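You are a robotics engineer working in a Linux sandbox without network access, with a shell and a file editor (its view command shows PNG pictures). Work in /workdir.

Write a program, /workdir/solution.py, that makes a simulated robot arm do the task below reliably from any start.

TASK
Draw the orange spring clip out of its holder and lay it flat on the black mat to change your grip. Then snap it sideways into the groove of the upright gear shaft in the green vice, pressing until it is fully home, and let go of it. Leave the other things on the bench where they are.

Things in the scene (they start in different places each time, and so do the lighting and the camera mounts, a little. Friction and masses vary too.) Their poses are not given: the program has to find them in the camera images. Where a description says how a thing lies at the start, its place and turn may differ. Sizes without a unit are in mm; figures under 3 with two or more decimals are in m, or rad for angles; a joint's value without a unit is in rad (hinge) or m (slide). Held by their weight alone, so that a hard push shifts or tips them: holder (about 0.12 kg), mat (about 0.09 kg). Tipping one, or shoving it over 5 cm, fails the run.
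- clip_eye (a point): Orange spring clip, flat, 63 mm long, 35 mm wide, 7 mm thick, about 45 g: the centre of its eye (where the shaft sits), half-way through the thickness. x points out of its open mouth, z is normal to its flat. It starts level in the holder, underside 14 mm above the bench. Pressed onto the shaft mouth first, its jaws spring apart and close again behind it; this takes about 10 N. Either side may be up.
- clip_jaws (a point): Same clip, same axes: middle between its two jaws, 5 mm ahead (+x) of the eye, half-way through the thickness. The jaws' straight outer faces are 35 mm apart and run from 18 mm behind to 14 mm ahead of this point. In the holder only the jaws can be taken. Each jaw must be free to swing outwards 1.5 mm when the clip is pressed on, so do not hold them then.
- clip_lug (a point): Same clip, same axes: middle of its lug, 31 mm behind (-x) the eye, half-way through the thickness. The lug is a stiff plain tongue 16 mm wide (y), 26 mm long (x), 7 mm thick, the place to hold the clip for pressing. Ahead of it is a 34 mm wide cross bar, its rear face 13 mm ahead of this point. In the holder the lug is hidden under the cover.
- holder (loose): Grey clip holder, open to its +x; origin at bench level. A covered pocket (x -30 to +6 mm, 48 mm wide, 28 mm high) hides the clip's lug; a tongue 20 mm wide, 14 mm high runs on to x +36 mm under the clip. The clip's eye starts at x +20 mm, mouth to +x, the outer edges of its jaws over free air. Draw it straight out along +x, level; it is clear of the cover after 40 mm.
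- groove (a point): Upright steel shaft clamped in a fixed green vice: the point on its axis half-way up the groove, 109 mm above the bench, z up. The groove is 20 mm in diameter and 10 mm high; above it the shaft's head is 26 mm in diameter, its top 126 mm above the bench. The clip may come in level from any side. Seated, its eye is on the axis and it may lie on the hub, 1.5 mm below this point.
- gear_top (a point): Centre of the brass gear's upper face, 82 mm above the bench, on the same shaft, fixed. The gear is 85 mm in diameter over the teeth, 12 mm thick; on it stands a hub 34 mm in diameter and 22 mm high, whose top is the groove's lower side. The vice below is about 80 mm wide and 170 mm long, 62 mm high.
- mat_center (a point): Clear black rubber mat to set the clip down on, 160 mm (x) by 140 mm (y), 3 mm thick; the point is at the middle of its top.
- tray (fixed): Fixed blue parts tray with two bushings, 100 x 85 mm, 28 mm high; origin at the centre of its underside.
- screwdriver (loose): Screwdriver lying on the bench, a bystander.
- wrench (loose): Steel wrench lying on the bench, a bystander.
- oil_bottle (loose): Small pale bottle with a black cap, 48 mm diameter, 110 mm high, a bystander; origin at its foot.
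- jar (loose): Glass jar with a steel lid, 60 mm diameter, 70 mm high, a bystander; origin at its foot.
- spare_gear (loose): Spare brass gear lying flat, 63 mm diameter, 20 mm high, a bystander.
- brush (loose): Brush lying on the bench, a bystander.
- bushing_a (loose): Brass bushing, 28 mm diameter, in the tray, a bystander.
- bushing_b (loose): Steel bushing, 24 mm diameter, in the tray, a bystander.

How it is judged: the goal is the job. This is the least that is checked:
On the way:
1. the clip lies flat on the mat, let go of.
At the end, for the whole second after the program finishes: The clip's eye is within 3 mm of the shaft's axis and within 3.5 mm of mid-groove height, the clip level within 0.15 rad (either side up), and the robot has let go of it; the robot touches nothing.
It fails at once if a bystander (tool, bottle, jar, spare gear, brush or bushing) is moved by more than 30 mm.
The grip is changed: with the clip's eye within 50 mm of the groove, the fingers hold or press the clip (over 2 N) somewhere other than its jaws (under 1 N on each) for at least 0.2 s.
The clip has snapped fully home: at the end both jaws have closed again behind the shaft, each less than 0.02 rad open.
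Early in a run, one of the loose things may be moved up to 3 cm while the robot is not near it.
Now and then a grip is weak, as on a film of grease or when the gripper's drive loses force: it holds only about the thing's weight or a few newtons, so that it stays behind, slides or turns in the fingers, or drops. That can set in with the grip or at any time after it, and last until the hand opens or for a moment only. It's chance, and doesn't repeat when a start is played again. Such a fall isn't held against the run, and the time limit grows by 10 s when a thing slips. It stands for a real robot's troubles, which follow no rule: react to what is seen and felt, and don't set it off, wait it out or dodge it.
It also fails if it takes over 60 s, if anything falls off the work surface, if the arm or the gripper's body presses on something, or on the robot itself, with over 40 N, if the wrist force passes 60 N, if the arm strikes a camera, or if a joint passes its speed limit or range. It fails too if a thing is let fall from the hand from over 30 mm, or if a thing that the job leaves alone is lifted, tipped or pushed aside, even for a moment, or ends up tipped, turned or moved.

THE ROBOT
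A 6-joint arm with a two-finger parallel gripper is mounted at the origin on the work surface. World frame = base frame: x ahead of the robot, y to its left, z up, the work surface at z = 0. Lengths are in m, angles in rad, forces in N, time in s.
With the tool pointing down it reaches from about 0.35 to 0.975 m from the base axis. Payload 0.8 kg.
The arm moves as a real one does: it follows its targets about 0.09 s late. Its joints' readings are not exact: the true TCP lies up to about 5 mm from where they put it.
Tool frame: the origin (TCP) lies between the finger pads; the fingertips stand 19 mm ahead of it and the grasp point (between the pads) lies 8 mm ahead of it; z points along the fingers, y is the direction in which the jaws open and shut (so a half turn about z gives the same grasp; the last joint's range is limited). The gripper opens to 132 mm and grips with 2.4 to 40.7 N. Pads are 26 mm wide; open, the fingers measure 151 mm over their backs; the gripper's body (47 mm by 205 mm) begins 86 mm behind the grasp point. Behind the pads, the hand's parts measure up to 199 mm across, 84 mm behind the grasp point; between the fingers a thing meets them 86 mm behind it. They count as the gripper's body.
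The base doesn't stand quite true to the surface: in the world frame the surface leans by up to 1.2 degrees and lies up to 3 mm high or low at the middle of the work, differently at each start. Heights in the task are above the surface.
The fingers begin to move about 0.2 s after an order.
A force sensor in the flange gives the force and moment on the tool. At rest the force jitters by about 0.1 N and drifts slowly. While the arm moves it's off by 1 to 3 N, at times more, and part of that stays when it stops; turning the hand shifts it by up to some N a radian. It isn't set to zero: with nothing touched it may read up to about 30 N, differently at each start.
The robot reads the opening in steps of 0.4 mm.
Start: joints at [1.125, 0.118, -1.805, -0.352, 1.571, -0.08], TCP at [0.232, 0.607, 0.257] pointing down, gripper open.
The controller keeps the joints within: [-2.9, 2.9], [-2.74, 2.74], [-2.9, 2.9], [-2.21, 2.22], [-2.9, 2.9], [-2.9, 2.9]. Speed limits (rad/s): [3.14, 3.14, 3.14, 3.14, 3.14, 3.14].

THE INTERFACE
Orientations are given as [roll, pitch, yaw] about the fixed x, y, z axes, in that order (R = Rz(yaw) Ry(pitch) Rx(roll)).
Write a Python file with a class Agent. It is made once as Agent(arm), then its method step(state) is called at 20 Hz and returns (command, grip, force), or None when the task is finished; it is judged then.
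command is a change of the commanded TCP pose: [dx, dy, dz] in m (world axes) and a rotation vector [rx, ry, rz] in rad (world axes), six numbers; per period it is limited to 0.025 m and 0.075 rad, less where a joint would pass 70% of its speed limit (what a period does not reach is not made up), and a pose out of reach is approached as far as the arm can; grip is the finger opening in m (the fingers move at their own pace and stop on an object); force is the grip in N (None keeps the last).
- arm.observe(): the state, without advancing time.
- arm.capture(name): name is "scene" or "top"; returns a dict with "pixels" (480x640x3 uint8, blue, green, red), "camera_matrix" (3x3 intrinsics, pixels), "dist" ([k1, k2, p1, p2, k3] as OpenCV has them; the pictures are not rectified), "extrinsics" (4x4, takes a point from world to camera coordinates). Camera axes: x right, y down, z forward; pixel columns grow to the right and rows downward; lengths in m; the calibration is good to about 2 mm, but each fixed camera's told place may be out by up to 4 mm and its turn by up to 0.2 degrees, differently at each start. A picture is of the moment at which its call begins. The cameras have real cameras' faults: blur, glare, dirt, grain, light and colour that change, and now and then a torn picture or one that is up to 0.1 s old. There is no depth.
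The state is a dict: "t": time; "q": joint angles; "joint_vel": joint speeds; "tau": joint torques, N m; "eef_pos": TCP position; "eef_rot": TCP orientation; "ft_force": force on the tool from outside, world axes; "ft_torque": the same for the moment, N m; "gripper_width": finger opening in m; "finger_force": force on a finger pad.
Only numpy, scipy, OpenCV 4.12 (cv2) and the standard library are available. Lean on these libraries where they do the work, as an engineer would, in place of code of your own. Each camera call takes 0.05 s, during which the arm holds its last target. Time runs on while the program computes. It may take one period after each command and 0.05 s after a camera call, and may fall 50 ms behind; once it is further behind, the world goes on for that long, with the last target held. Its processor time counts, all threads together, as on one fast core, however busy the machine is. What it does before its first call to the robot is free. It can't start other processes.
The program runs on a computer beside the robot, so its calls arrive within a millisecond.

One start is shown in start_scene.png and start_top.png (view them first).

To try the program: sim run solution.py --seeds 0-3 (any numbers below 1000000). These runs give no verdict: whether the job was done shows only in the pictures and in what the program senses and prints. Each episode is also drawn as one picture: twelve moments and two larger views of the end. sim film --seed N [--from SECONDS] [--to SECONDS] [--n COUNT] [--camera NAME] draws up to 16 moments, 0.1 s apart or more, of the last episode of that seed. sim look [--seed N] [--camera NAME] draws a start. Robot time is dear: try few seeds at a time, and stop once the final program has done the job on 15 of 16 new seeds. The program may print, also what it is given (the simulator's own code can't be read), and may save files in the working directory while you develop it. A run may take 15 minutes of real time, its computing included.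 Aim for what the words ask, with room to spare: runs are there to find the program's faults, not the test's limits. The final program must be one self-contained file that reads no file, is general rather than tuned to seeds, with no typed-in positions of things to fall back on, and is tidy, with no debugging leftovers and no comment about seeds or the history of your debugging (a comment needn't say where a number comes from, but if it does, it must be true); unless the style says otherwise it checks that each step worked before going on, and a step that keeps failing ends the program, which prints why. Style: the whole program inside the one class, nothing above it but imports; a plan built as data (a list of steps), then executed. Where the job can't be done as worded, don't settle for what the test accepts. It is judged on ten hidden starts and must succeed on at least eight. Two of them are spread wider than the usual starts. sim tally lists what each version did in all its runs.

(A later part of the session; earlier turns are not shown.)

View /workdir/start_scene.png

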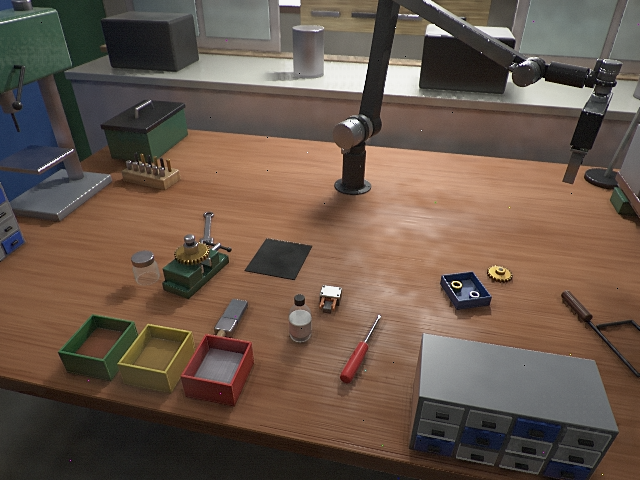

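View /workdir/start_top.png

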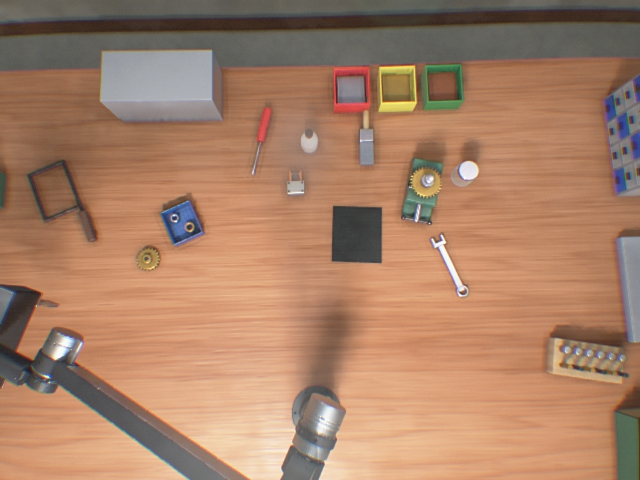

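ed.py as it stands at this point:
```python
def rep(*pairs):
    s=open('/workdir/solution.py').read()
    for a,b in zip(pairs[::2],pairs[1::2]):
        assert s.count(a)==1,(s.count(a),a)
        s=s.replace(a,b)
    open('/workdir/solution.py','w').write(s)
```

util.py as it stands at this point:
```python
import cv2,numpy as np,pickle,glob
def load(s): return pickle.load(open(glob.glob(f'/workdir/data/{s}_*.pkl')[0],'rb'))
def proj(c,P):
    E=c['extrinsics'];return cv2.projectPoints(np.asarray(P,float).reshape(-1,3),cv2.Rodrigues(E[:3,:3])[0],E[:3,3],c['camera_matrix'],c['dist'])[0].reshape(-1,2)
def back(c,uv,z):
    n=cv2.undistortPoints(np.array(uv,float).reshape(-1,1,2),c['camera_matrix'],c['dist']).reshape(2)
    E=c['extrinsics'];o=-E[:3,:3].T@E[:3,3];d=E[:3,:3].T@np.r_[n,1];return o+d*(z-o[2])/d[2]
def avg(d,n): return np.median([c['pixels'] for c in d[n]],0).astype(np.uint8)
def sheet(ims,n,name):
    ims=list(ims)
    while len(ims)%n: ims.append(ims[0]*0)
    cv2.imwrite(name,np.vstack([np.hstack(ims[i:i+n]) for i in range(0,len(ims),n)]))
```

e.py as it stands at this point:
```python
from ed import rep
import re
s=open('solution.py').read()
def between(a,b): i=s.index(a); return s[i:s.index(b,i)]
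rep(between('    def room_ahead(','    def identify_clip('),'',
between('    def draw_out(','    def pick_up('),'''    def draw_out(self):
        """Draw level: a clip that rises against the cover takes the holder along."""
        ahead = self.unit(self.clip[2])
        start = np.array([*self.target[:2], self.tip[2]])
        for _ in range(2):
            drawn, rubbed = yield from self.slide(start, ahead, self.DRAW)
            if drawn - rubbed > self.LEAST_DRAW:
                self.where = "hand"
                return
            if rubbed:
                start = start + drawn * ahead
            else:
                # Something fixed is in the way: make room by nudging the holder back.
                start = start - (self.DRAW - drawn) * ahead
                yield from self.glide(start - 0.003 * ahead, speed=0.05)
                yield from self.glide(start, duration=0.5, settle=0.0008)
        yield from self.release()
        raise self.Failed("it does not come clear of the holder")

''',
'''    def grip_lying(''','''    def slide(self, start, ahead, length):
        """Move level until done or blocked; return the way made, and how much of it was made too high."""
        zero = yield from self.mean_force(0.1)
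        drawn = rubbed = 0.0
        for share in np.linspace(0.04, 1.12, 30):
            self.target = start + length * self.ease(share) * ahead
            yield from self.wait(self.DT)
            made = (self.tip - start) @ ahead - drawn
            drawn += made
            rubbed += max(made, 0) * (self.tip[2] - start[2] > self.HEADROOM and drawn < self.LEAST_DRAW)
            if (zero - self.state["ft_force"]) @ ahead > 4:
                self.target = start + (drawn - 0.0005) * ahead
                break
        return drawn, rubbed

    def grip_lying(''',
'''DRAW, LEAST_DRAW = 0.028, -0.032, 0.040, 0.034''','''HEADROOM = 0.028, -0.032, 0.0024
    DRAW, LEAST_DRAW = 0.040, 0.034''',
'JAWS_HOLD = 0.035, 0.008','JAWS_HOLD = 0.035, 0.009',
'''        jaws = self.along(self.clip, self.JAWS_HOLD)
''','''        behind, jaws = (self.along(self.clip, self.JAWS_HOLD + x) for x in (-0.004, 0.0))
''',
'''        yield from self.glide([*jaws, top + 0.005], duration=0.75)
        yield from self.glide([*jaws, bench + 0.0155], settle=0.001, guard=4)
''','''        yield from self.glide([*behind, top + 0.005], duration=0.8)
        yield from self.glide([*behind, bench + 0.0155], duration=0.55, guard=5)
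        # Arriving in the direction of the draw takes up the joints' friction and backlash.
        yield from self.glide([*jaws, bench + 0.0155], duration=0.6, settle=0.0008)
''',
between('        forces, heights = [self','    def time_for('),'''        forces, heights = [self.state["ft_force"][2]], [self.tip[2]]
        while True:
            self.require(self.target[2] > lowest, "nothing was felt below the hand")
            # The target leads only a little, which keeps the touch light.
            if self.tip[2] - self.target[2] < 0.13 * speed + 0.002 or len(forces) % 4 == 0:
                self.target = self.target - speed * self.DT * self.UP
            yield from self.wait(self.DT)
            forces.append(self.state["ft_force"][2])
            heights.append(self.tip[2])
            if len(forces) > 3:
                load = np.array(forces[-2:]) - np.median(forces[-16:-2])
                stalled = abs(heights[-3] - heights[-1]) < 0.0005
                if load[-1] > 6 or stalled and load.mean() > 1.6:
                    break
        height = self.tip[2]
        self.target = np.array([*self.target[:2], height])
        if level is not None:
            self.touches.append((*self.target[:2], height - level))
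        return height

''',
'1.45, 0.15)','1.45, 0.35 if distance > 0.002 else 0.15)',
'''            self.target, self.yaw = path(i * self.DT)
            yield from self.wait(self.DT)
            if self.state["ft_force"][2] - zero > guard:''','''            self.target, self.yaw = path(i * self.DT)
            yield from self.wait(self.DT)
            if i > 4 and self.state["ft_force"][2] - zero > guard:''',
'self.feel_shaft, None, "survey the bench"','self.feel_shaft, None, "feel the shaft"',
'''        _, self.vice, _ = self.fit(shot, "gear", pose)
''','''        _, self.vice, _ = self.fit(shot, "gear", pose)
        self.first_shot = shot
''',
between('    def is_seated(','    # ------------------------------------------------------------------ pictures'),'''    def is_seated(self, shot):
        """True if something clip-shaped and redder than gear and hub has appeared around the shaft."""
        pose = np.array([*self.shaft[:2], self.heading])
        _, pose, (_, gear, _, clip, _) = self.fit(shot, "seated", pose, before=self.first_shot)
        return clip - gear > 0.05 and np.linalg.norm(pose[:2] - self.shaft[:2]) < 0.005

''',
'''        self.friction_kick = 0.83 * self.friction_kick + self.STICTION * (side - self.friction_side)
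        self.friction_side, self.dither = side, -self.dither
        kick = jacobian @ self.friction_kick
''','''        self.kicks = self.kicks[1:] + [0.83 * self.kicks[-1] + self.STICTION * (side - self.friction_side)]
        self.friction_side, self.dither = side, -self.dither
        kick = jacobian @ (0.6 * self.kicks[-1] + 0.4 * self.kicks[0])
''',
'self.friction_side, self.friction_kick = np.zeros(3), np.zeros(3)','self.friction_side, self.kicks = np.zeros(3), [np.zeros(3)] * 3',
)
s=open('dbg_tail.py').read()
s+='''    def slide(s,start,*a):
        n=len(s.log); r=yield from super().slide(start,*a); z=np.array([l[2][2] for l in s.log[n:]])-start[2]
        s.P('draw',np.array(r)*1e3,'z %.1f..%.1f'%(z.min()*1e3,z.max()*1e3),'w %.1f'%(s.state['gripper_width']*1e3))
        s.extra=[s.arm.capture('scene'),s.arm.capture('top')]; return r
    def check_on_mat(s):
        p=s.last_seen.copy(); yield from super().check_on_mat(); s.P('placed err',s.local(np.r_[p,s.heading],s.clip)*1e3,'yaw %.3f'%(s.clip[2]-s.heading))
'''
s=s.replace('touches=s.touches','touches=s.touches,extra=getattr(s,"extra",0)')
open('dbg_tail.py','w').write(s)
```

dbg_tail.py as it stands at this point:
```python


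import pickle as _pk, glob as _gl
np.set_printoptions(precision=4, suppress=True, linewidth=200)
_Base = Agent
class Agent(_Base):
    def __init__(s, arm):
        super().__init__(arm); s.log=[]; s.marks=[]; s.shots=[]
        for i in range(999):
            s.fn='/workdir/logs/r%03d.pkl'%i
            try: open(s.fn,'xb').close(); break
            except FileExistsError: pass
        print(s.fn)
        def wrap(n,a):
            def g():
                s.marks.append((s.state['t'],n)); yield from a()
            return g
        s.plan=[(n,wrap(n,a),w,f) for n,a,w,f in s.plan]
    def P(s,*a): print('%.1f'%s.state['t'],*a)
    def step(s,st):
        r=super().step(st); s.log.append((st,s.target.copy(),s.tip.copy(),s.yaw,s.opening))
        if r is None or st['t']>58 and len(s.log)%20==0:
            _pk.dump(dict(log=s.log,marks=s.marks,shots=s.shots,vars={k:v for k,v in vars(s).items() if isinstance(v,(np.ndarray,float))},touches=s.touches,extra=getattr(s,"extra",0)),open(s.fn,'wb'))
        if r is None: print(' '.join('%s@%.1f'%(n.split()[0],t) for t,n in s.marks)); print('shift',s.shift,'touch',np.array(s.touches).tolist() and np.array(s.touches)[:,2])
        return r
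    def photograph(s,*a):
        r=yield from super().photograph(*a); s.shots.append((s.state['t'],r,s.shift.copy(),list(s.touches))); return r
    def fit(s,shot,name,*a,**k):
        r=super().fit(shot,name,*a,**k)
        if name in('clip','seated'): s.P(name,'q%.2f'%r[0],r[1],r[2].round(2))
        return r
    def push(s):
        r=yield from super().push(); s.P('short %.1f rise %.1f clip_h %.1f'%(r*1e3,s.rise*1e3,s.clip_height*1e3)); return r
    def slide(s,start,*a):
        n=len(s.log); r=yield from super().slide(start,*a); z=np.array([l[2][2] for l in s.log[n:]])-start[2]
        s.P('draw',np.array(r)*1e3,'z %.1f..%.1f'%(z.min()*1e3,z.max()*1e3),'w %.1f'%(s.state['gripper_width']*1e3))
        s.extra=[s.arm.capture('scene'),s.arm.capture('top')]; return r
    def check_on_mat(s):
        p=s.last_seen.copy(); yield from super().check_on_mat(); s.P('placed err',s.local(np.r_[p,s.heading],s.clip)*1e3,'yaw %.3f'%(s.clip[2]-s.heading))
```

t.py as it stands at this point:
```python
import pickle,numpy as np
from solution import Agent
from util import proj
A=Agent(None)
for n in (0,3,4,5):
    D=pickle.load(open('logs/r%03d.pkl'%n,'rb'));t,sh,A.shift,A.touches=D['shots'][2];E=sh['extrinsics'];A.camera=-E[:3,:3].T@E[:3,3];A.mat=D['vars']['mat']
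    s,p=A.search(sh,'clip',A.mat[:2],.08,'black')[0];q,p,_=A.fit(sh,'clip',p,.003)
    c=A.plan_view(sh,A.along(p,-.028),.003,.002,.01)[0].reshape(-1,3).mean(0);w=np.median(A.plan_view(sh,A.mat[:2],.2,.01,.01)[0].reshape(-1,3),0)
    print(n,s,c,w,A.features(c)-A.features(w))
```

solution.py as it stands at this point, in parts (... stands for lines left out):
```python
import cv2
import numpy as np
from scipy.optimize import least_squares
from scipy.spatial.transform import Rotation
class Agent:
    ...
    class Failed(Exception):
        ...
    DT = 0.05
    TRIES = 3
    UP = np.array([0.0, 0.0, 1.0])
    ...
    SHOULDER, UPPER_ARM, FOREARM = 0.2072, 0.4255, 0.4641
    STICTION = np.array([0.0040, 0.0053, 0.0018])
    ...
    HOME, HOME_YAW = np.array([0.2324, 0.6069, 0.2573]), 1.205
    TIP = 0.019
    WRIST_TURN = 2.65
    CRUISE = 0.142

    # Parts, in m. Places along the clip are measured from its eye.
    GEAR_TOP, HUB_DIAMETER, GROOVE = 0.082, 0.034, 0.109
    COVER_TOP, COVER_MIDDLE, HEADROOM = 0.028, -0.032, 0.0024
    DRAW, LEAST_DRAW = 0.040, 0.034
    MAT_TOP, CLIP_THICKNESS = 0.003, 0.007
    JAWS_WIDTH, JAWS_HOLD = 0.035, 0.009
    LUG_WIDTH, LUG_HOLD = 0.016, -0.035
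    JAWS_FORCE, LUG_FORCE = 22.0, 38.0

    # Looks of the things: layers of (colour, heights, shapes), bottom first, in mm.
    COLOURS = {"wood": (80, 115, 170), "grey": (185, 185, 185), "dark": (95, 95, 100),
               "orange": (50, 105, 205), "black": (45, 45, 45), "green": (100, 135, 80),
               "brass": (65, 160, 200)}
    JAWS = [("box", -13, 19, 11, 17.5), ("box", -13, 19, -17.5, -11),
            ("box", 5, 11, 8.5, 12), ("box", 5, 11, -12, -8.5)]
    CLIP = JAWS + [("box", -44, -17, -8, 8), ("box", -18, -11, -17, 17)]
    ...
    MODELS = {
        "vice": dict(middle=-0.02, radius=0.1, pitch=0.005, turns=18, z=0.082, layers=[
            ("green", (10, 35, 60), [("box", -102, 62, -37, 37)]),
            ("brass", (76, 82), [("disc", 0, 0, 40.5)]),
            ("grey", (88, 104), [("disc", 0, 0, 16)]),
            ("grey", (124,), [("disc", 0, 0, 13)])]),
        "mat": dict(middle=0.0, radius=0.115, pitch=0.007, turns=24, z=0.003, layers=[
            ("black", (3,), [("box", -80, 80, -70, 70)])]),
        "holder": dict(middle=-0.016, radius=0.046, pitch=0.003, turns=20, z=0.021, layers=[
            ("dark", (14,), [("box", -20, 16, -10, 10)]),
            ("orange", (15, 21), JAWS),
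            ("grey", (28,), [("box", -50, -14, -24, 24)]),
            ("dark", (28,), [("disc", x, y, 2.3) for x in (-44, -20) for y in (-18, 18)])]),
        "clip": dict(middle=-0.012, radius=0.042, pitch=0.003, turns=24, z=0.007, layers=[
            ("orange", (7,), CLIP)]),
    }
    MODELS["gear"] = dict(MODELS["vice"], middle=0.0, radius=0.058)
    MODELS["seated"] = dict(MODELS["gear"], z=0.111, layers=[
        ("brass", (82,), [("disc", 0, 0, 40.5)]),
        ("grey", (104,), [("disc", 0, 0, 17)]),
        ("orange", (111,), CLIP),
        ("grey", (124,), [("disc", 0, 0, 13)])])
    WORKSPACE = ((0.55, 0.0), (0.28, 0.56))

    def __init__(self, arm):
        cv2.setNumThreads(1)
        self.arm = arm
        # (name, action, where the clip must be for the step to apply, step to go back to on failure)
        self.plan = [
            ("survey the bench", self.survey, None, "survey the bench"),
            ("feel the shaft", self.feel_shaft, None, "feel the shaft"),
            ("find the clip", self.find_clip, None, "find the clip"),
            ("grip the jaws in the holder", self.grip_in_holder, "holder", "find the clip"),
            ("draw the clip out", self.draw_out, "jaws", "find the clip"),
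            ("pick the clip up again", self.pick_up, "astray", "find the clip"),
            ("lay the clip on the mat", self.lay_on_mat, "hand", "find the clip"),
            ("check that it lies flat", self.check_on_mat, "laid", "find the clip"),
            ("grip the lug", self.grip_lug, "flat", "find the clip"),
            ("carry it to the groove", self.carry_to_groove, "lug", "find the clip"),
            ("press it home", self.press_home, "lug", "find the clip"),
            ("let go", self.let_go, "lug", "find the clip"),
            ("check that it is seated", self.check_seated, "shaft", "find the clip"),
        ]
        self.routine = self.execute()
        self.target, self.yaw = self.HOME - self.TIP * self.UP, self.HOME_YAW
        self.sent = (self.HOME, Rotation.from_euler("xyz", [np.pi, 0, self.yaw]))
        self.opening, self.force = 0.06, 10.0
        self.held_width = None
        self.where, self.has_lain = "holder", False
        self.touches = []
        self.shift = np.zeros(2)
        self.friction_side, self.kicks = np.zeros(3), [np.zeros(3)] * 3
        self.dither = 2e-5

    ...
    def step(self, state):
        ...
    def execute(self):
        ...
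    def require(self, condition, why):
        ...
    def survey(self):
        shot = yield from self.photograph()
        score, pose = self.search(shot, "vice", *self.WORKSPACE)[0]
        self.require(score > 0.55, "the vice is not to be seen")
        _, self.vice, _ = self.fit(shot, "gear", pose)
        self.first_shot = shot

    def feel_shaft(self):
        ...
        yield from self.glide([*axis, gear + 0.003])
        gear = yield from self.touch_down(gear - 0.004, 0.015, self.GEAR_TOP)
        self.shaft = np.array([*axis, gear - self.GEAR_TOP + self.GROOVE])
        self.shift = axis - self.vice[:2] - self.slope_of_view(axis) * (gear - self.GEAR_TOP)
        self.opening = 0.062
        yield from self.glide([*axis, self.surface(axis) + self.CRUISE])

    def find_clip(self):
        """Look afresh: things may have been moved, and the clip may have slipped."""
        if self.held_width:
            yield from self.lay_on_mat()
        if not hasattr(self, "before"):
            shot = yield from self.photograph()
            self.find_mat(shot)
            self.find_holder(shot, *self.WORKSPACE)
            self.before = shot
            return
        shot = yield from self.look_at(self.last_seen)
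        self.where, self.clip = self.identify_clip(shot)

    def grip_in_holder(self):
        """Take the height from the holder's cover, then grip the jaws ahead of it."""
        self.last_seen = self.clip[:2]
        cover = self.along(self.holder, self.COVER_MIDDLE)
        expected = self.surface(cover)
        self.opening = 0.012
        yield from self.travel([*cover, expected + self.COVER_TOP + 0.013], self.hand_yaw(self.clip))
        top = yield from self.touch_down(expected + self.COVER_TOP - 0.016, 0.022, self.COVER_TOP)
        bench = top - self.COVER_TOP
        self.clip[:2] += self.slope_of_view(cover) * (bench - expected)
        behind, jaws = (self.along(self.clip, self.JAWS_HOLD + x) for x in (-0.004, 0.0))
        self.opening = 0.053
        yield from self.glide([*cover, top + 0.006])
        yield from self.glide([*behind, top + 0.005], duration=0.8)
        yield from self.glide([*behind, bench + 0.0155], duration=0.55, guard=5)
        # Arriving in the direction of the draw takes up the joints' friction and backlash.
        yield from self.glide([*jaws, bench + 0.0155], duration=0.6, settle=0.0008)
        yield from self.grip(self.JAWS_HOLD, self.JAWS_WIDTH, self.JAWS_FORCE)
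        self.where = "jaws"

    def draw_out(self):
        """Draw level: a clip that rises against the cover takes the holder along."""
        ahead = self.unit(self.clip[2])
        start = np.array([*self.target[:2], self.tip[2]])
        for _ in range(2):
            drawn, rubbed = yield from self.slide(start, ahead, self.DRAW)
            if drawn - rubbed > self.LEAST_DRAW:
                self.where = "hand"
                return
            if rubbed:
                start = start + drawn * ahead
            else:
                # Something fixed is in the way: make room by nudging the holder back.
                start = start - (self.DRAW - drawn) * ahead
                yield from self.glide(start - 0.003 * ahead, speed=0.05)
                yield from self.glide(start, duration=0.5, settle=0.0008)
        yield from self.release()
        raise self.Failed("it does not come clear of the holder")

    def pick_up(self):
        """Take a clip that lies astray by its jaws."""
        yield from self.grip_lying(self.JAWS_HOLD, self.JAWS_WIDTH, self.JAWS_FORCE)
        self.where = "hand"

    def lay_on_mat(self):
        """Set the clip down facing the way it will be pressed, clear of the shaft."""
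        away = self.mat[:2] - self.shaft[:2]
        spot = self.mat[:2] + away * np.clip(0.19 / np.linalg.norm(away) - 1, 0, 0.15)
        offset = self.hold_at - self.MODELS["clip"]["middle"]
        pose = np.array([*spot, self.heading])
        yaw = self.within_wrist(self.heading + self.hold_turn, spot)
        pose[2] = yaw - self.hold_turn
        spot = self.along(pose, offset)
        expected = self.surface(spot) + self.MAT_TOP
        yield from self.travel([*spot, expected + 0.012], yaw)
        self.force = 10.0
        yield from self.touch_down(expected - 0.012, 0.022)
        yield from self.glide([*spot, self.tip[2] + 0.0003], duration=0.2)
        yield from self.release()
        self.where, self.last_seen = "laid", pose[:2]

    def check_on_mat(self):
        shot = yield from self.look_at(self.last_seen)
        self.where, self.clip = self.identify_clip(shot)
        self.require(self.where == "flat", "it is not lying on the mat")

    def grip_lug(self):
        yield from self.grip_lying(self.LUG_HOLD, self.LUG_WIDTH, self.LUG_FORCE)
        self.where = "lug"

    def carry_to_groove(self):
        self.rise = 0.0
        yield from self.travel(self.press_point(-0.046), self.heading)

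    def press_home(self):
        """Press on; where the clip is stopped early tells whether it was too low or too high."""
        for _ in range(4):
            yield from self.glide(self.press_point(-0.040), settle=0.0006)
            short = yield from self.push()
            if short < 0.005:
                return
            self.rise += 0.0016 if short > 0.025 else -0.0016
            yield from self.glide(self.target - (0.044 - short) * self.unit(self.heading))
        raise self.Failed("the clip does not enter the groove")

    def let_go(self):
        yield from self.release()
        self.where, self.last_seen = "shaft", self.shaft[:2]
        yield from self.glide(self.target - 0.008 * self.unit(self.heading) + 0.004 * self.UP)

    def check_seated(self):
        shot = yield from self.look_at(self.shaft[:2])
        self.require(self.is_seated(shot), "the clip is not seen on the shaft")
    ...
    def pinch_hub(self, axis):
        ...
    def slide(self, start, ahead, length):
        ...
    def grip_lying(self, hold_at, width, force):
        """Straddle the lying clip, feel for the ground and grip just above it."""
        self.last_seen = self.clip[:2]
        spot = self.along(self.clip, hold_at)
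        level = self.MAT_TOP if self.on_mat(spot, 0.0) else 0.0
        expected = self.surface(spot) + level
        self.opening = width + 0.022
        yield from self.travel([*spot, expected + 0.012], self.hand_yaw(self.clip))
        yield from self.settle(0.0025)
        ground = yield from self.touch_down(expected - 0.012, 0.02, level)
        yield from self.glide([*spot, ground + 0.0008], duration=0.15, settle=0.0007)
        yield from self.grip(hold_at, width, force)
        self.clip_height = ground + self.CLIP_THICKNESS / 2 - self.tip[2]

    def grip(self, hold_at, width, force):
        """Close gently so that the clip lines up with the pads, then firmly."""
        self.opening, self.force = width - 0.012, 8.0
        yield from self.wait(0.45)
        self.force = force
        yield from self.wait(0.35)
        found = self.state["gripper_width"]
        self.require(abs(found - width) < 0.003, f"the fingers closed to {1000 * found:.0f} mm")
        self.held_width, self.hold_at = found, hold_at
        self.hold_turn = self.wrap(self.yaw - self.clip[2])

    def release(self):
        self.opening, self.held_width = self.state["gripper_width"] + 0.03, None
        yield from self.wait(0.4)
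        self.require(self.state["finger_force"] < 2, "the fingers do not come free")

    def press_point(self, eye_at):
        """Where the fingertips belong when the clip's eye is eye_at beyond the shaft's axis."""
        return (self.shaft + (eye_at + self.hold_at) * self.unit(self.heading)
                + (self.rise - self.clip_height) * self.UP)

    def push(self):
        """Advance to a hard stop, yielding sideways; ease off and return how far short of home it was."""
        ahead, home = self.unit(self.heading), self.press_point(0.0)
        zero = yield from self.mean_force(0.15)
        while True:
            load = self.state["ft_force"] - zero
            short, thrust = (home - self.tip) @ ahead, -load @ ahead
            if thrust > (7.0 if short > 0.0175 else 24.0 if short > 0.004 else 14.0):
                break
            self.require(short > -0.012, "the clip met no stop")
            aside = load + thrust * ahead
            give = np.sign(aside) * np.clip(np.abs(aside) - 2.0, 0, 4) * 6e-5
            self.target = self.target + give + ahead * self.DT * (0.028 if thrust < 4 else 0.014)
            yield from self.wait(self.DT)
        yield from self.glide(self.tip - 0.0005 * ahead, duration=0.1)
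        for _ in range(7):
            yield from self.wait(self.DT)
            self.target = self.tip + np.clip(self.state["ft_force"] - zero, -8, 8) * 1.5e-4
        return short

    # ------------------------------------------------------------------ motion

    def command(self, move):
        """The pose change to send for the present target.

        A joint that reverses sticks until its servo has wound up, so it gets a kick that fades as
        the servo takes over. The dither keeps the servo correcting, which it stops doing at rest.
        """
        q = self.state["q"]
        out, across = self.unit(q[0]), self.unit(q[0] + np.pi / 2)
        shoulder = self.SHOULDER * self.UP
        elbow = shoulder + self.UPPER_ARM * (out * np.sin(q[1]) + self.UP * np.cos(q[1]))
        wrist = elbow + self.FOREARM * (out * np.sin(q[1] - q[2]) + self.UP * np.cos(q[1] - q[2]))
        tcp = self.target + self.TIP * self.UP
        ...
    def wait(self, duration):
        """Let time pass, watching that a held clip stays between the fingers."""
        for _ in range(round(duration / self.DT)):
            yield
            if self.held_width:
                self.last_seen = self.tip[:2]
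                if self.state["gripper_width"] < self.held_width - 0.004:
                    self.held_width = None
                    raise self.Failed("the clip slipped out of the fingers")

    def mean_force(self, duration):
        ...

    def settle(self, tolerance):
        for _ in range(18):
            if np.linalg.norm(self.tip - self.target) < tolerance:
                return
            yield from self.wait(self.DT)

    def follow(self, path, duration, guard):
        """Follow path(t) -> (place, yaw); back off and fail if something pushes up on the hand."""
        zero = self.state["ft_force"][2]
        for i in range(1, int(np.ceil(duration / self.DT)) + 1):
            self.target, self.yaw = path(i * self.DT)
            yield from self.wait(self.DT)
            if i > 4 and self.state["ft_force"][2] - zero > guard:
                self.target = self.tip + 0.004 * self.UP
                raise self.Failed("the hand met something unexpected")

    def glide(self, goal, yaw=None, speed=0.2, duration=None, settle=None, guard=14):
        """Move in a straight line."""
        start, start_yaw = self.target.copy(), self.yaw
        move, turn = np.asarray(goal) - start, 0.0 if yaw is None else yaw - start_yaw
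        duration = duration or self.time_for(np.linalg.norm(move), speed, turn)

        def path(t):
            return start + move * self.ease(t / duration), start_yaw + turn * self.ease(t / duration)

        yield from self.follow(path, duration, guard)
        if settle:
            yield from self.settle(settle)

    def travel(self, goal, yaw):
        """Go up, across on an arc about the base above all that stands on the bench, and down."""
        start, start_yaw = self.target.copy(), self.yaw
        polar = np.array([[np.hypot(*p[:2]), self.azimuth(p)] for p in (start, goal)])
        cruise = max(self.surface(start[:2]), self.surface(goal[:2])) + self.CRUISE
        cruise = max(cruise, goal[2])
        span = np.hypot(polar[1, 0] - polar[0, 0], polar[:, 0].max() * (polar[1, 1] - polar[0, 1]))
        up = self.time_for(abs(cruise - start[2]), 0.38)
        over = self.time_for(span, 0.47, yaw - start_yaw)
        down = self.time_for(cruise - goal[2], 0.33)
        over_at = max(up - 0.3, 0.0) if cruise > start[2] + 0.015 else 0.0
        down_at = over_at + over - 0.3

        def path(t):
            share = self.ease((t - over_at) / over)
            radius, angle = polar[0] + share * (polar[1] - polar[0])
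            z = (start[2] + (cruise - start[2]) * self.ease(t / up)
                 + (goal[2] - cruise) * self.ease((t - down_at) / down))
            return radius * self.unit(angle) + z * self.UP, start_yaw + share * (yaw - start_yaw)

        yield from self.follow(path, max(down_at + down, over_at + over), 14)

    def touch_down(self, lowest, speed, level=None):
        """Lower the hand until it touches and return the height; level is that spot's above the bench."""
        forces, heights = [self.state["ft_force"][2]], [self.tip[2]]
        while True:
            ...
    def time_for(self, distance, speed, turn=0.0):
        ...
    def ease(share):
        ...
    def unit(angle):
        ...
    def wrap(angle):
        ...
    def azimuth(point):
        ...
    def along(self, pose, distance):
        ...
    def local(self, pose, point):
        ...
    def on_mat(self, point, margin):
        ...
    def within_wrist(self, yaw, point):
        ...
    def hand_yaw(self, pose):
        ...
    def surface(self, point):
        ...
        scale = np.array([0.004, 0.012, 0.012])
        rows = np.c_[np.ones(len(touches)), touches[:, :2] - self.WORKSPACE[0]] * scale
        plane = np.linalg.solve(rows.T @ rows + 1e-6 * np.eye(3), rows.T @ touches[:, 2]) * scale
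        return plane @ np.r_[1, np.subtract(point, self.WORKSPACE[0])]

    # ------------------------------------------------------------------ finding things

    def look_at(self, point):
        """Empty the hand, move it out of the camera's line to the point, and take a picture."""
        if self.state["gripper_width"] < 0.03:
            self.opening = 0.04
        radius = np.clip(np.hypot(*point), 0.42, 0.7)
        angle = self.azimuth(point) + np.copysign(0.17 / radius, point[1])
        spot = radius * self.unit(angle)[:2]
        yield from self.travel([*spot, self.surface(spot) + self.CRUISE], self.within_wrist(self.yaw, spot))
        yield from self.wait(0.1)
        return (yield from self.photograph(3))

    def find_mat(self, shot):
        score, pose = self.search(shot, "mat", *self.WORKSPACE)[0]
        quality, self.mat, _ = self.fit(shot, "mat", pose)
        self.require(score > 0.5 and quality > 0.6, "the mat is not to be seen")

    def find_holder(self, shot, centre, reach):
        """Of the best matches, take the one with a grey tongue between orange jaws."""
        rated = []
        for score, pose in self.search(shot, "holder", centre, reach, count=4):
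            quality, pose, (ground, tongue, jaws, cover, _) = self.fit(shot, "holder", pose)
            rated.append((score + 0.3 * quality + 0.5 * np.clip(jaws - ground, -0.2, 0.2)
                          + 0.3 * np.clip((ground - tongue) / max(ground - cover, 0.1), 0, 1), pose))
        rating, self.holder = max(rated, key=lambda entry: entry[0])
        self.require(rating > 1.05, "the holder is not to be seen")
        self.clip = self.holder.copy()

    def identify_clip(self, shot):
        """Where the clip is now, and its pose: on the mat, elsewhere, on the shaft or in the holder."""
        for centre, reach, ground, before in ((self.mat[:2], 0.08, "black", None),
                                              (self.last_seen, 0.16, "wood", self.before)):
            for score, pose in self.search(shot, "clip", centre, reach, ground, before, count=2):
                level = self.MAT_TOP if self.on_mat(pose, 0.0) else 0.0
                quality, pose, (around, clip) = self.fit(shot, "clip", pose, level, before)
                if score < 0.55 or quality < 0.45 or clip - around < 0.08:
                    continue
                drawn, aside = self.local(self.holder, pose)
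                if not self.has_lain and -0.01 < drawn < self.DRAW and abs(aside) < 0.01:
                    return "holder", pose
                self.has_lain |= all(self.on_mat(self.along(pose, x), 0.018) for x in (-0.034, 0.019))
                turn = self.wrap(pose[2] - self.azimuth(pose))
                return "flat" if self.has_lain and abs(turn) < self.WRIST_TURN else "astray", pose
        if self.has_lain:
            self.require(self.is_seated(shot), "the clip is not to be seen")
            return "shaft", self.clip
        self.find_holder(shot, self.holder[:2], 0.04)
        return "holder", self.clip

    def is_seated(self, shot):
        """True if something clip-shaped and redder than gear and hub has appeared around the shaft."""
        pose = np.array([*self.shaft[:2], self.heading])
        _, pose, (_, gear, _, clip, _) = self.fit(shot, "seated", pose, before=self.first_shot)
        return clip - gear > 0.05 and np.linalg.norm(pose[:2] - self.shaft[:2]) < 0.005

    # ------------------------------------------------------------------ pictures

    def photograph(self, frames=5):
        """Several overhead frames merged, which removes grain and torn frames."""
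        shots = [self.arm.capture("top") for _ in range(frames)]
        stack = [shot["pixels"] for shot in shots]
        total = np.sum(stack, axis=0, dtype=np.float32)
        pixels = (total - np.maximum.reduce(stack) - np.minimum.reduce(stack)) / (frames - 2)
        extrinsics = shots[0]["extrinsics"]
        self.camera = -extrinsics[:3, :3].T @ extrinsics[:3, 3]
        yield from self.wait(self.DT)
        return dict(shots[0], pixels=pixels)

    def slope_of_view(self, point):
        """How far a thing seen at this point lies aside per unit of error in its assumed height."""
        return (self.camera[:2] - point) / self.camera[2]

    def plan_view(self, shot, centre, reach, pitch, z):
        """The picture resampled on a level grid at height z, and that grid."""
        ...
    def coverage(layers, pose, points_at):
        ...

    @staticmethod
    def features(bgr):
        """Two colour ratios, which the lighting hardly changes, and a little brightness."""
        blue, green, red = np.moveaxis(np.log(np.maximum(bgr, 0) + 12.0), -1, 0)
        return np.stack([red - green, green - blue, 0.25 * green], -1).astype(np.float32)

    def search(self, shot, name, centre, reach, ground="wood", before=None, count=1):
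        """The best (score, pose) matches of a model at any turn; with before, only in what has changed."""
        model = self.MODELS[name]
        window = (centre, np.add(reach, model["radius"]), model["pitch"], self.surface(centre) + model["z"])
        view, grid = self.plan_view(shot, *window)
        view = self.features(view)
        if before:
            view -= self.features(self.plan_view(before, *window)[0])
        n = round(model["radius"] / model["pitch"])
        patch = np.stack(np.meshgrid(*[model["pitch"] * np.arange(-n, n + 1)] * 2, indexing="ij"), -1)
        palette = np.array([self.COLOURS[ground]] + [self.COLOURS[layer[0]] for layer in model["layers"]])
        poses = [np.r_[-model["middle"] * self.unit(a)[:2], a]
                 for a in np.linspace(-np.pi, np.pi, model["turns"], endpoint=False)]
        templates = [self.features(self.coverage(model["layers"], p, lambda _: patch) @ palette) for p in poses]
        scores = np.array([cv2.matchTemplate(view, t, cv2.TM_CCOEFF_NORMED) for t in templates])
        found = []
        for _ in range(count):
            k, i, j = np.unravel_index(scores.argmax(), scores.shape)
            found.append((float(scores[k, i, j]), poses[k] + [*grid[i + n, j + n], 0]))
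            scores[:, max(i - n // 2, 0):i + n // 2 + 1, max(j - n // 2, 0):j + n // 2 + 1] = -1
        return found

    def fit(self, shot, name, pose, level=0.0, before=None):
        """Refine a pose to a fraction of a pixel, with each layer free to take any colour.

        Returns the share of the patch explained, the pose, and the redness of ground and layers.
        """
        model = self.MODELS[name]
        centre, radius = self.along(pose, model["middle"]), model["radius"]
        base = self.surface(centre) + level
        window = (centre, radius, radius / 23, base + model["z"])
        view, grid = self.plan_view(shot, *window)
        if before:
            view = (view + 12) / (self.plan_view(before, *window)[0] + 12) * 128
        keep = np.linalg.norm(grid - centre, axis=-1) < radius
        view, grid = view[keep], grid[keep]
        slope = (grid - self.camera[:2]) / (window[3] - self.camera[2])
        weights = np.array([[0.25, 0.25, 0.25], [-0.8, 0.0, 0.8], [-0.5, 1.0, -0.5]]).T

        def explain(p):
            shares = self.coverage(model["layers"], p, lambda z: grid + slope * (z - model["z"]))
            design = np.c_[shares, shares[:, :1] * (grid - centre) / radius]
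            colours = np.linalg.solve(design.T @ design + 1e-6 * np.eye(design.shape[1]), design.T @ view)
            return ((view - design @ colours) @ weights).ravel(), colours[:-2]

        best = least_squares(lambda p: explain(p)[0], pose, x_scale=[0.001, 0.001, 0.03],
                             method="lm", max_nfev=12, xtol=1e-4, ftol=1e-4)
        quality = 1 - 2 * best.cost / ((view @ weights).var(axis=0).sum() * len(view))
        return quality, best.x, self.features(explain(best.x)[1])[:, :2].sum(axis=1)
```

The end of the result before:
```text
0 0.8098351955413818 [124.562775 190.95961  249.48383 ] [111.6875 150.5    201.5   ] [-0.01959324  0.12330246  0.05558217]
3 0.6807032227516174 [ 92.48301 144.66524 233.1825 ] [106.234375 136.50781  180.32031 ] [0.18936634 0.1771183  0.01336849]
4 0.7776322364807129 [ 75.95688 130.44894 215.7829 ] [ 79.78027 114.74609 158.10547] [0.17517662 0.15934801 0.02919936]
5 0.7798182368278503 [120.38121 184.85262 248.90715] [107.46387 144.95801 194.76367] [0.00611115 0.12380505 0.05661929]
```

```bash
cd /workdir; cat > e.py <<'E'
from ed import rep
s=open('solution.py').read()
def between(a,b): i=s.index(a); return s[i:s.index(b,i)]
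rep(between('    def find_clip(','    def grip_in_holder('),'''    def find_clip(self):
        """Look afresh: things may have been moved, and the clip may have slipped."""
        if self.held_width:
            yield from self.lay_on_mat()
        if self.last_seen is None:
            shot = yield from self.photograph()
            self.find_mat(shot, *self.WORKSPACE)
            self.find_holder(shot, *self.WORKSPACE)
            self.references.append(shot)
            self.last_seen = self.holder[:2]
            return
        for side in (1, -1):
            shot = yield from self.look_at(self.last_seen, side)
            if self.identify_clip(shot):
                return
        raise self.Failed("it is not to be seen")

''',
'''        self.last_seen = self.clip[:2]
        cover =''','''        cover =''',
'JAWS_HOLD = 0.035, 0.009','JAWS_HOLD = 0.035, 0.011',
'for x in (-0.004, 0.0)','for x in (-0.003, 0.0)',
between('    def draw_out(','    def pick_up('),'''    def draw_out(self):
        """Draw level: a clip that rises against the cover takes the holder along."""
        ahead = self.unit(self.clip[2])
        start = np.array([*self.target[:2], self.tip[2]])
        for _ in range(self.TRIES):
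            drawn, rubbed = yield from self.slide(start, ahead, self.DRAW)
            if drawn - rubbed > self.LEAST_DRAW and not self.slack:
                self.where = "hand"
                return
            # Go back in; if something fixed was in the way, this nudges the holder away from it.
            start = start - max(self.DRAW - drawn, 0) * ahead
            yield from self.glide(start - 0.003 * ahead, speed=0.08)
            if self.slack:
                yield from self.release()
            yield from self.glide(start, duration=0.5, settle=0.0008)
            if not self.held_width:
                yield from self.grip(self.JAWS_HOLD, self.JAWS_WIDTH, self.JAWS_FORCE)
        yield from self.release()
        raise self.Failed("it does not come clear of the holder")

''',
between('    def lay_on_mat(','    def grip_lug('),'''    def lay_on_mat(self):
        """Set the clip down facing the way it will be pressed, clear of the shaft.

        It comes in on a slant with a light grip, so that a clip that has drooped swings level again.
        """
        away = self.mat[:2] - self.shaft[:2]
        middle = self.mat[:2] + away * np.clip(0.19 / np.linalg.norm(away) - 1, 0, 0.15)
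        yaw = self.within_wrist(self.heading + self.hold_turn, middle)
        offset = self.hold_at - self.MODELS["clip"]["middle"]
        pose = np.array([*middle, yaw - self.hold_turn])
        spot, above = self.along(pose, offset), self.along(pose, offset - np.copysign(0.04, offset))
        expected = self.surface(spot) + self.MAT_TOP
        yield from self.travel([*above, expected + 0.062], yaw)
        self.force = 7.0
        yield from self.glide([*spot, expected + 0.009], duration=0.75)
        yield from self.touch_down(expected - 0.014, 0.022)
        yield from self.glide([*spot, self.tip[2] + 0.0003], duration=0.1)
        yield from self.release()
        self.where, self.last_seen = "laid", middle

    def check_on_mat(self):
        shot = yield from self.look_at(self.last_seen)
        self.require(self.identify_clip(shot) and self.where == "flat", "it is not lying on the mat")

''',
between('    def carry_to_groove(','    def let_go('),'''    def carry_to_groove(self):
        self.rise = 0.0
        yield from self.travel(self.press_point(-0.044), self.heading, stop_if_slack=True)

    def press_home(self):
        """Press on. A clip that is too low meets the wide hub sooner than one too high meets the head."""
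        for _ in range(self.TRIES):
            yield from self.glide(self.press_point(-0.039), settle=0.0008)
            self.require(not self.slack, "the grip went slack")
            met, short = yield from self.push()
            if short < 0.004:
                return
            yield from self.glide(self.target - (0.043 - short) * self.unit(self.heading))
            self.require(met < 0.034 and not self.slack, "the clip has turned in the fingers")
            self.rise += 0.0018 if met > 0.0245 else -0.0015
        raise self.Failed("the clip does not enter the groove")

''',
between('    def grip(self','    def release('),'''    def grip(self, hold_at, width, force):
        """Close gently so that the clip lines up with the pads, then firmly; again if the grip is slack."""
        for _ in range(self.TRIES):
            self.opening, self.force = width - 0.012, 8.0
            yield from self.wait(0.4)
            self.force = force
            yield from self.wait(0.4)
            found = self.state["gripper_width"]
            self.require(abs(found - width) < 0.003, f"the fingers closed to {1000 * found:.0f} mm")
            if self.state["finger_force"] > self.FIRM * force:
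                self.held_width, self.hold_at, self.slack = found, hold_at, False
                self.hold_turn = self.wrap(self.yaw - self.clip[2])
                return
            yield from self.release()
        raise self.Failed("the grip stays slack")

''',
'self.state["gripper_width"] + 0.03, None','self.state["gripper_width"] + 0.022, None',
'''        yield from self.release()
        self.where, self.last_seen = "shaft", self.shaft[:2]
''','''        yield from self.release()
        self.where, self.last_seen, self.opening = "shaft", self.shaft[:2], 0.05
''',
between('    def push(','    # ------------------------------------------------------------------ motion'),'''    def push(self):
        """Advance to a hard stop, yielding sideways, and ease off.

        Returns how far short of home the clip met resistance, and how far short it stopped.
        """
        ahead, home = self.unit(self.heading), self.press_point(0.0)
        zero = yield from self.mean_force(0.1)
        met = np.inf
        while True:
            load = self.state["ft_force"] - zero
            short, thrust = (home - self.tip) @ ahead, -load @ ahead
            met = short if thrust < 2.2 else met
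            # Nothing should resist before the jaws reach the shaft; then comes the snap, then the stop.
            if thrust > (7.0 if short > 0.0175 else 26.0 if short > 0.003 else 15.0):
                break
            if short < -0.014:
                yield from self.glide(self.press_point(-0.044))
                raise self.Failed("the clip met no stop")
            aside = load + thrust * ahead
            give = np.sign(aside) * np.clip(np.abs(aside) - 2.0, 0, 4) * 6e-5
            self.target = self.target + give + ahead * self.DT * (0.028 if thrust < 4 else 0.014)
            yield from self.wait(self.DT)
        yield from self.glide(self.tip - 0.0005 * ahead, duration=0.1)
        for _ in range(6):
            yield from self.wait(self.DT)
            self.target = self.tip + np.clip(self.state["ft_force"] - zero, -6, 6) * 3e-4
        return met, short

''',
'''watching that a held clip stays between the fingers."""''','''watching that a held clip stays between the fingers and the grip stays firm."""''',
'''                self.last_seen = self.tip[:2]
''','''                self.last_seen = self.tip[:2]
                self.slack |= bool(self.state["finger_force"] < self.FIRM * self.force)
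''',
'''        self.held_width = None
        self.where, self.has_lain = "holder", False
''','''        self.held_width, self.slack = None, False
        self.where, self.last_seen, self.has_lain = "holder", None, False
''',
'LUG_FORCE = 22.0, 38.0','LUG_FORCE, FIRM = 22.0, 38.0, 0.7',
between('    def follow(','    def glide('),'''    def follow(self, path, duration, guard, stop_if_slack=False):
        """Follow path(t) -> (place, yaw); back off and fail if something pushes up on the hand."""
        zero, t, pace = self.state["ft_force"][2], 0.0, 1.0
        while t < duration - 1e-6:
            if stop_if_slack and self.slack:
                pace -= 0.25
                self.require(pace > 0, "the grip went slack")
            t += pace * self.DT
            self.target, self.yaw = path(t)
            yield from self.wait(self.DT)
            if t > 0.22 and self.state["ft_force"][2] - zero > guard:
                self.target = self.tip + 0.004 * self.UP
                raise self.Failed("the hand met something unexpected")

''',
'def travel(self, goal, yaw):','def travel(self, goal, yaw, stop_if_slack=False):',
'over_at + over), 14)','over_at + over), 14, stop_if_slack)',
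'''        cruise = max(cruise, goal[2])
''','''        if self.held_width and self.on_mat(start, 0.0) and self.on_mat(np.asarray(goal), 0.0):
            cruise = start[2]
        cruise = max(cruise, goal[2])
''',
'def look_at(self, point):','def look_at(self, point, side=1):',
'np.copysign(0.17 / radius, point[1])','side * np.copysign(0.17 / radius, point[1])',
'''        self.first_shot = shot
''','''        self.references = [shot]
''',
between('    def find_mat(','    def find_holder('),'''    def find_mat(self, shot, centre, reach):
        score, pose = self.search(shot, "mat", centre, reach)[0]
        quality, pose, _ = self.fit(shot, "mat", pose)
        self.require(score > 0.5 and quality > 0.6, "the mat is not to be seen")
        self.mat = pose

''',
between('    def identify_clip(','    # ------------------------------------------------------------------ pictures'),'''    def identify_clip(self, shot):
        """Work out where the clip is now: lying loose, on the shaft or in the holder."""
        if self.where == "laid":
            self.find_mat(shot, self.mat[:2], 0.04)
        news = self.newly_orange(shot)
        for picture, centre, reach, ground in ((shot, self.mat[:2], 0.05, "black"),
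                                               (news, self.last_seen, 0.16, "wood")):
            for score, pose in self.search(picture, "clip", centre, reach, ground, count=2):
                level = self.MAT_TOP if self.on_mat(pose, 0.0) else 0.0
                quality, pose, (around, clip) = self.fit(picture, "clip", pose, level)
                if score > 0.6 and quality > 0.6 and clip - around > 0.15:
                    self.clip, self.where = pose, self.classify(pose)
                    if self.where != "shaft" or self.is_seated(shot):
                        return True
        if self.has_lain:
            self.where = "shaft"
            return self.is_seated(shot)
        if np.linalg.norm(self.last_seen - self.holder[:2]) > 0.06:
            return False
        self.find_holder(shot, self.holder[:2], 0.04)
        self.where = "holder"
        return True

    def classify(self, pose):
        drawn, aside = self.local(self.holder, pose)
        if not self.has_lain and -0.01 < drawn < self.LEAST_DRAW and abs(aside) < 0.01:
            return "holder"
        if np.linalg.norm(pose[:2] - self.shaft[:2]) < 0.05:
            return "shaft"
        self.has_lain |= all(self.on_mat(self.along(pose, x), 0.018) for x in (-0.034, 0.019))
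        within_turn = abs(self.wrap(pose[2] - self.azimuth(pose))) < self.WRIST_TURN
        return "flat" if self.has_lain and within_turn else "astray"

    def is_seated(self, shot):
        """True if something orange and clip-shaped has appeared around the shaft."""
        pose = np.array([*self.shaft[:2], self.heading])
        _, pose, (around, clip, _) = self.fit(self.newly_orange(shot), "seated", pose)
        return clip - around > 0.1 and np.linalg.norm(pose[:2] - self.shaft[:2]) < 0.005

''',
between('    MODELS["seated"]','    WORKSPACE'),'''    MODELS["seated"] = dict(MODELS["clip"], z=0.111, layers=[
        ("orange", (111,), CLIP), ("grey", (124,), [("disc", 0, 0, 13)])])
''',
'''    def slope_of_view(''','''    def newly_orange(self, shot):
        """A picture of plain wood, with orange where the view has changed to the clip's colour."""
        bench = (*self.WORKSPACE, 0.02, 0.0)
        wood = np.median(self.plan_view(shot, *bench)[0], axis=(0, 1))
        clip = self.features(np.minimum(wood * self.ORANGE_TO_WOOD, 255))
        now, shares = self.features(shot["pixels"]), []
        for reference in self.references:
            light = wood / np.median(self.plan_view(reference, *bench)[0], axis=(0, 1))
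            then = self.features(reference["pixels"] * light)
            way = clip - then
            change = np.einsum("ijk,ijk->ij", now - then, way) / (np.einsum("ijk,ijk->ij", way, way) + 0.01)
            shares.append(change)
        share = np.clip(np.minimum.reduce(shares), 0, 1.2)[..., None]
        plain, orange = (np.float32(self.COLOURS[name]) for name in ("wood", "orange"))
        return dict(shot, pixels=plain + share * (orange - plain))

    def slope_of_view(''',
'''    JAWS = [(''','''    ORANGE_TO_WOOD = np.float32([0.92, 1.13, 1.38])
    JAWS = [(''',
'ground="wood", before=None, count=1','ground="wood", count=1',
' at any turn; with before, only in what has changed.',' at any turn.',
'''        if before:
            view -= self.features(self.plan_view(before, *window)[0])
''','',
'level=0.0, before=None','level=0.0',
'''        if before:
            view = (view + 12) / (self.plan_view(before, *window)[0] + 12) * 128
''','',
'np.maximum(bgr, 0) + 12.0)','np.maximum(bgr, 0, dtype=np.float32) + 12)',
', -1).astype(np.float32)',', -1)',
)
s=open('dbg_tail.py').read()
s=s.replace("'short %.1f rise %.1f clip_h %.1f'%(r*1e3,","'met %.1f short %.1f rise %.1f clip_h %.1f'%(r[0]*1e3,r[1]*1e3,")
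s=s.replace("s.extra=[s.arm.capture('scene'),s.arm.capture('top')]; ","")
s=s.replace("s.clip)*1e3,'yaw","s.clip)*1e3-[12,0],'yaw")
s=s.replace("        if r is None or","        if s.held_width and st['finger_force']<.9*s.force and not getattr(s,'wk',0): s.P('WEAK',st['finger_force'],s.force)\n        s.wk=s.held_width and st['finger_force']<.9*s.force\n        if r is None or")
s=s.replace("r=super().step(st); s.log","""try: r=super().step(st)
        except Exception:
            import traceback; traceback.print_exc(); r=None
        s.log""")
open('dbg_tail.py','w').write(s)
E
python3 e.py; cat > t.py <<'E'
import pickle,numpy as np,time,cv2
from solution import Agent
from util import proj,sheet
A=Agent(None);o=[]
for n in (0,1,3,4,5):
  D=pickle.load(open('logs/r%03d.pkl'%n,'rb'));S=D['shots'];A.references=[S[0][1],S[1][1]]
  for k in (2,-1):
    t,sh,A.shift,A.touches=S[k];E=sh['extrinsics'];A.camera=-E[:3,:3].T@E[:3,3];vars(A).update(D['vars'])
    t0=time.process_time();N=A.newly_orange(sh);t0=time.process_time()-t0
    print(n,k,'%.2f'%t0,A.fit(N,'seated',np.r_[A.shaft[:2],A.heading]),A.shaft[:2])
    for s,p in A.search(N,'clip',A.mat[:2],.25,count=2): print('   ',round(s,2),A.fit(N,'clip',p))
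    o.append(N['pixels'][60:330,150:510].clip(0,255).astype('u1'))
sheet(o,4,'z.png')
E
OMP_NUM_THREADS=1 OPENBLAS_NUM_THREADS=1 python3 t.py
```

View /workdir/z.png

```text
0 2 0.04 (np.float64(0.2864945759561305), array([ 0.55004239, -0.23136659, -0.68704828]), array([0.71377754, 0.68924236, 0.6848235 ], dtype=float32)) [ 0.54771856 -0.23766427]
    0.83 (np.float64(0.6758662925031615), array([ 0.48756817, -0.06643604, -0.54586136]), array([0.74646044, 1.189023  ], dtype=float32))
    0.55 (np.float64(0.3414097475946265), array([ 0.49090145, -0.18611869,  2.8465895 ]), array([0.72693825, 0.83977604], dtype=float32))
0 -1 0.03 (np.float64(0.7281352238857908), array([ 0.54961993, -0.2380249 , -0.24762384]), array([0.71776724, 1.0168729 , 0.70083904], dtype=float32)) [ 0.54771856 -0.23766427]
    0.78 (np.float64(0.5748331412182953), array([ 0.57046047, -0.2552056 , -0.25835379]), array([0.7302451, 0.994534 ], dtype=float32))
    0.61 (np.float64(0.429613590313486), array([0.59466288, 0.15403149, 1.2648635 ]), array([0.6827283, 0.7052498], dtype=float32))
1 2 0.03 (np.float64(0.29053964662482), array([ 0.54717302, -0.24452182, -0.10131067]), array([0.6994715 , 0.74248695, 0.6993885 ], dtype=float32)) [ 0.54765037 -0.23778821]
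    0.57 (np.float64(0.3143835903081442), array([ 0.48859236, -0.05971043,  2.06857629]), array([0.7255416, 0.9324212], dtype=float32))
    0.55 (np.float64(0.4428176719009549), array([ 0.45726126, -0.24528842, -1.78258171]), array([0.6932826 , 0.78759766], dtype=float32))
1 -1 0.03 (np.float64(0.3083663152681091), array([ 0.54558028, -0.24450364, -0.18068759]), array([0.70228577, 0.7430911 , 0.7006464 ], dtype=float32)) [ 0.54765037 -0.23778821]
    0.58 (np.float64(0.4628811370785718), array([ 0.46193137, -0.24570831, -1.60527074]), array([0.6909981 , 0.78534365], dtype=float32))
    0.57 (np.float64(0.31319420260384856), array([ 0.48852592, -0.05961704,  2.06609316]), array([0.72524357, 0.93140984], dtype=float32))
3 2 0.03 (np.float64(0.20523779502228934), array([ 0.58496883, -0.37328711, -0.72690168]), array([0.68668747, 0.68482685, 0.6826515 ], dtype=float32)) [ 0.57880166 -0.37703317]
    0.8 (np.float64(0.6370161083536034), array([ 0.49428539,  0.07947747, -0.54052059]), array([0.74882317, 1.2813468 ], dtype=float32))
    0.54 (np.float64(0.3019829080060651), array([0.36947869, 0.24685372, 0.08517485]), array([0.68182373, 0.79467535], dtype=float32))
3 -1 0.03 (np.float64(0.15928047544894208), array([ 0.58243421, -0.37049516, -0.68624001]), array([0.6865015 , 0.68614244, 0.68209887], dtype=float32)) [ 0.57880166 -0.37703317]
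    0.81 (np.float64(0.6484260004884237), array([ 0.50624921,  0.09686145, -0.21265142]), array([0.74930286, 1.312902  ], dtype=float32))
    0.55 (np.float64(0.29356555989168265), array([0.40115688, 0.25073415, 0.05786313]), array([0.6818013, 0.8016143], dtype=float32))
4 2 0.03 (np.float64(0.15171901435268387), array([ 0.5838535 , -0.24868383, -1.0568574 ]), array([0.69272995, 0.7028246 , 0.6844063 ], dtype=float32)) [ 0.57315806 -0.2500878 ]
    0.83 (np.float64(0.720467931610769), array([ 0.50920362, -0.00476237, -0.42151368]), array([0.75048256, 1.2560844 ], dtype=float32))
    0.57 (np.float64(0.3428789511125717), array([ 0.45508474, -0.25561593, -2.63580659]), array([0.68411493, 0.777009  ], dtype=float32))
4 -1 0.04 (np.float64(0.8096344458535946), array([ 0.57498119, -0.25027387, -0.28481075]), array([0.7072048, 1.0688171, 0.6927104], dtype=float32)) [ 0.57315806 -0.2500878 ]
    0.54 (np.float64(0.34996625322634545), array([ 0.57393829, -0.248564  ,  2.91637859]), array([0.7338872, 0.9379506], dtype=float32))
    0.47 (np.float64(0.28088031904824984), array([ 0.27439202, -0.16413858,  1.55733202]), array([0.69418144, 0.7362561 ], dtype=float32))
5 2 0.04 (np.float64(0.27752676429123835), array([ 0.54593773, -0.24378547, -0.16356093]), array([0.70187855, 0.73857737, 0.69708395], dtype=float32)) [ 0.54765673 -0.23778795]
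    0.8 (np.float64(0.6766571906135768), array([ 0.49176932, -0.06475942, -0.38901753]), array([0.746984 , 1.1977601], dtype=float32))
    0.56 (np.float64(0.40572603720521294), array([ 0.40654908, -0.31699782,  1.60986045]), array([0.6880231, 0.7505779], dtype=float32))
5 -1 0.04 (np.float64(0.25075591324664015), array([ 0.54743851, -0.23569941, -0.10259173]), array([0.69547415, 0.73376703, 0.6939335 ], dtype=float32)) [ 0.54765673 -0.23778795]
    0.8 (np.float64(0.6740482064790376), array([ 0.49455617, -0.06497756, -0.4065431 ]), array([0.7479234, 1.1934662], dtype=float32))
    0.55 (np.float64(0.46951103908106295), array([ 0.46179249, -0.24526739, -1.58909494]), array([0.6929474 , 0.79129314], dtype=float32))
```

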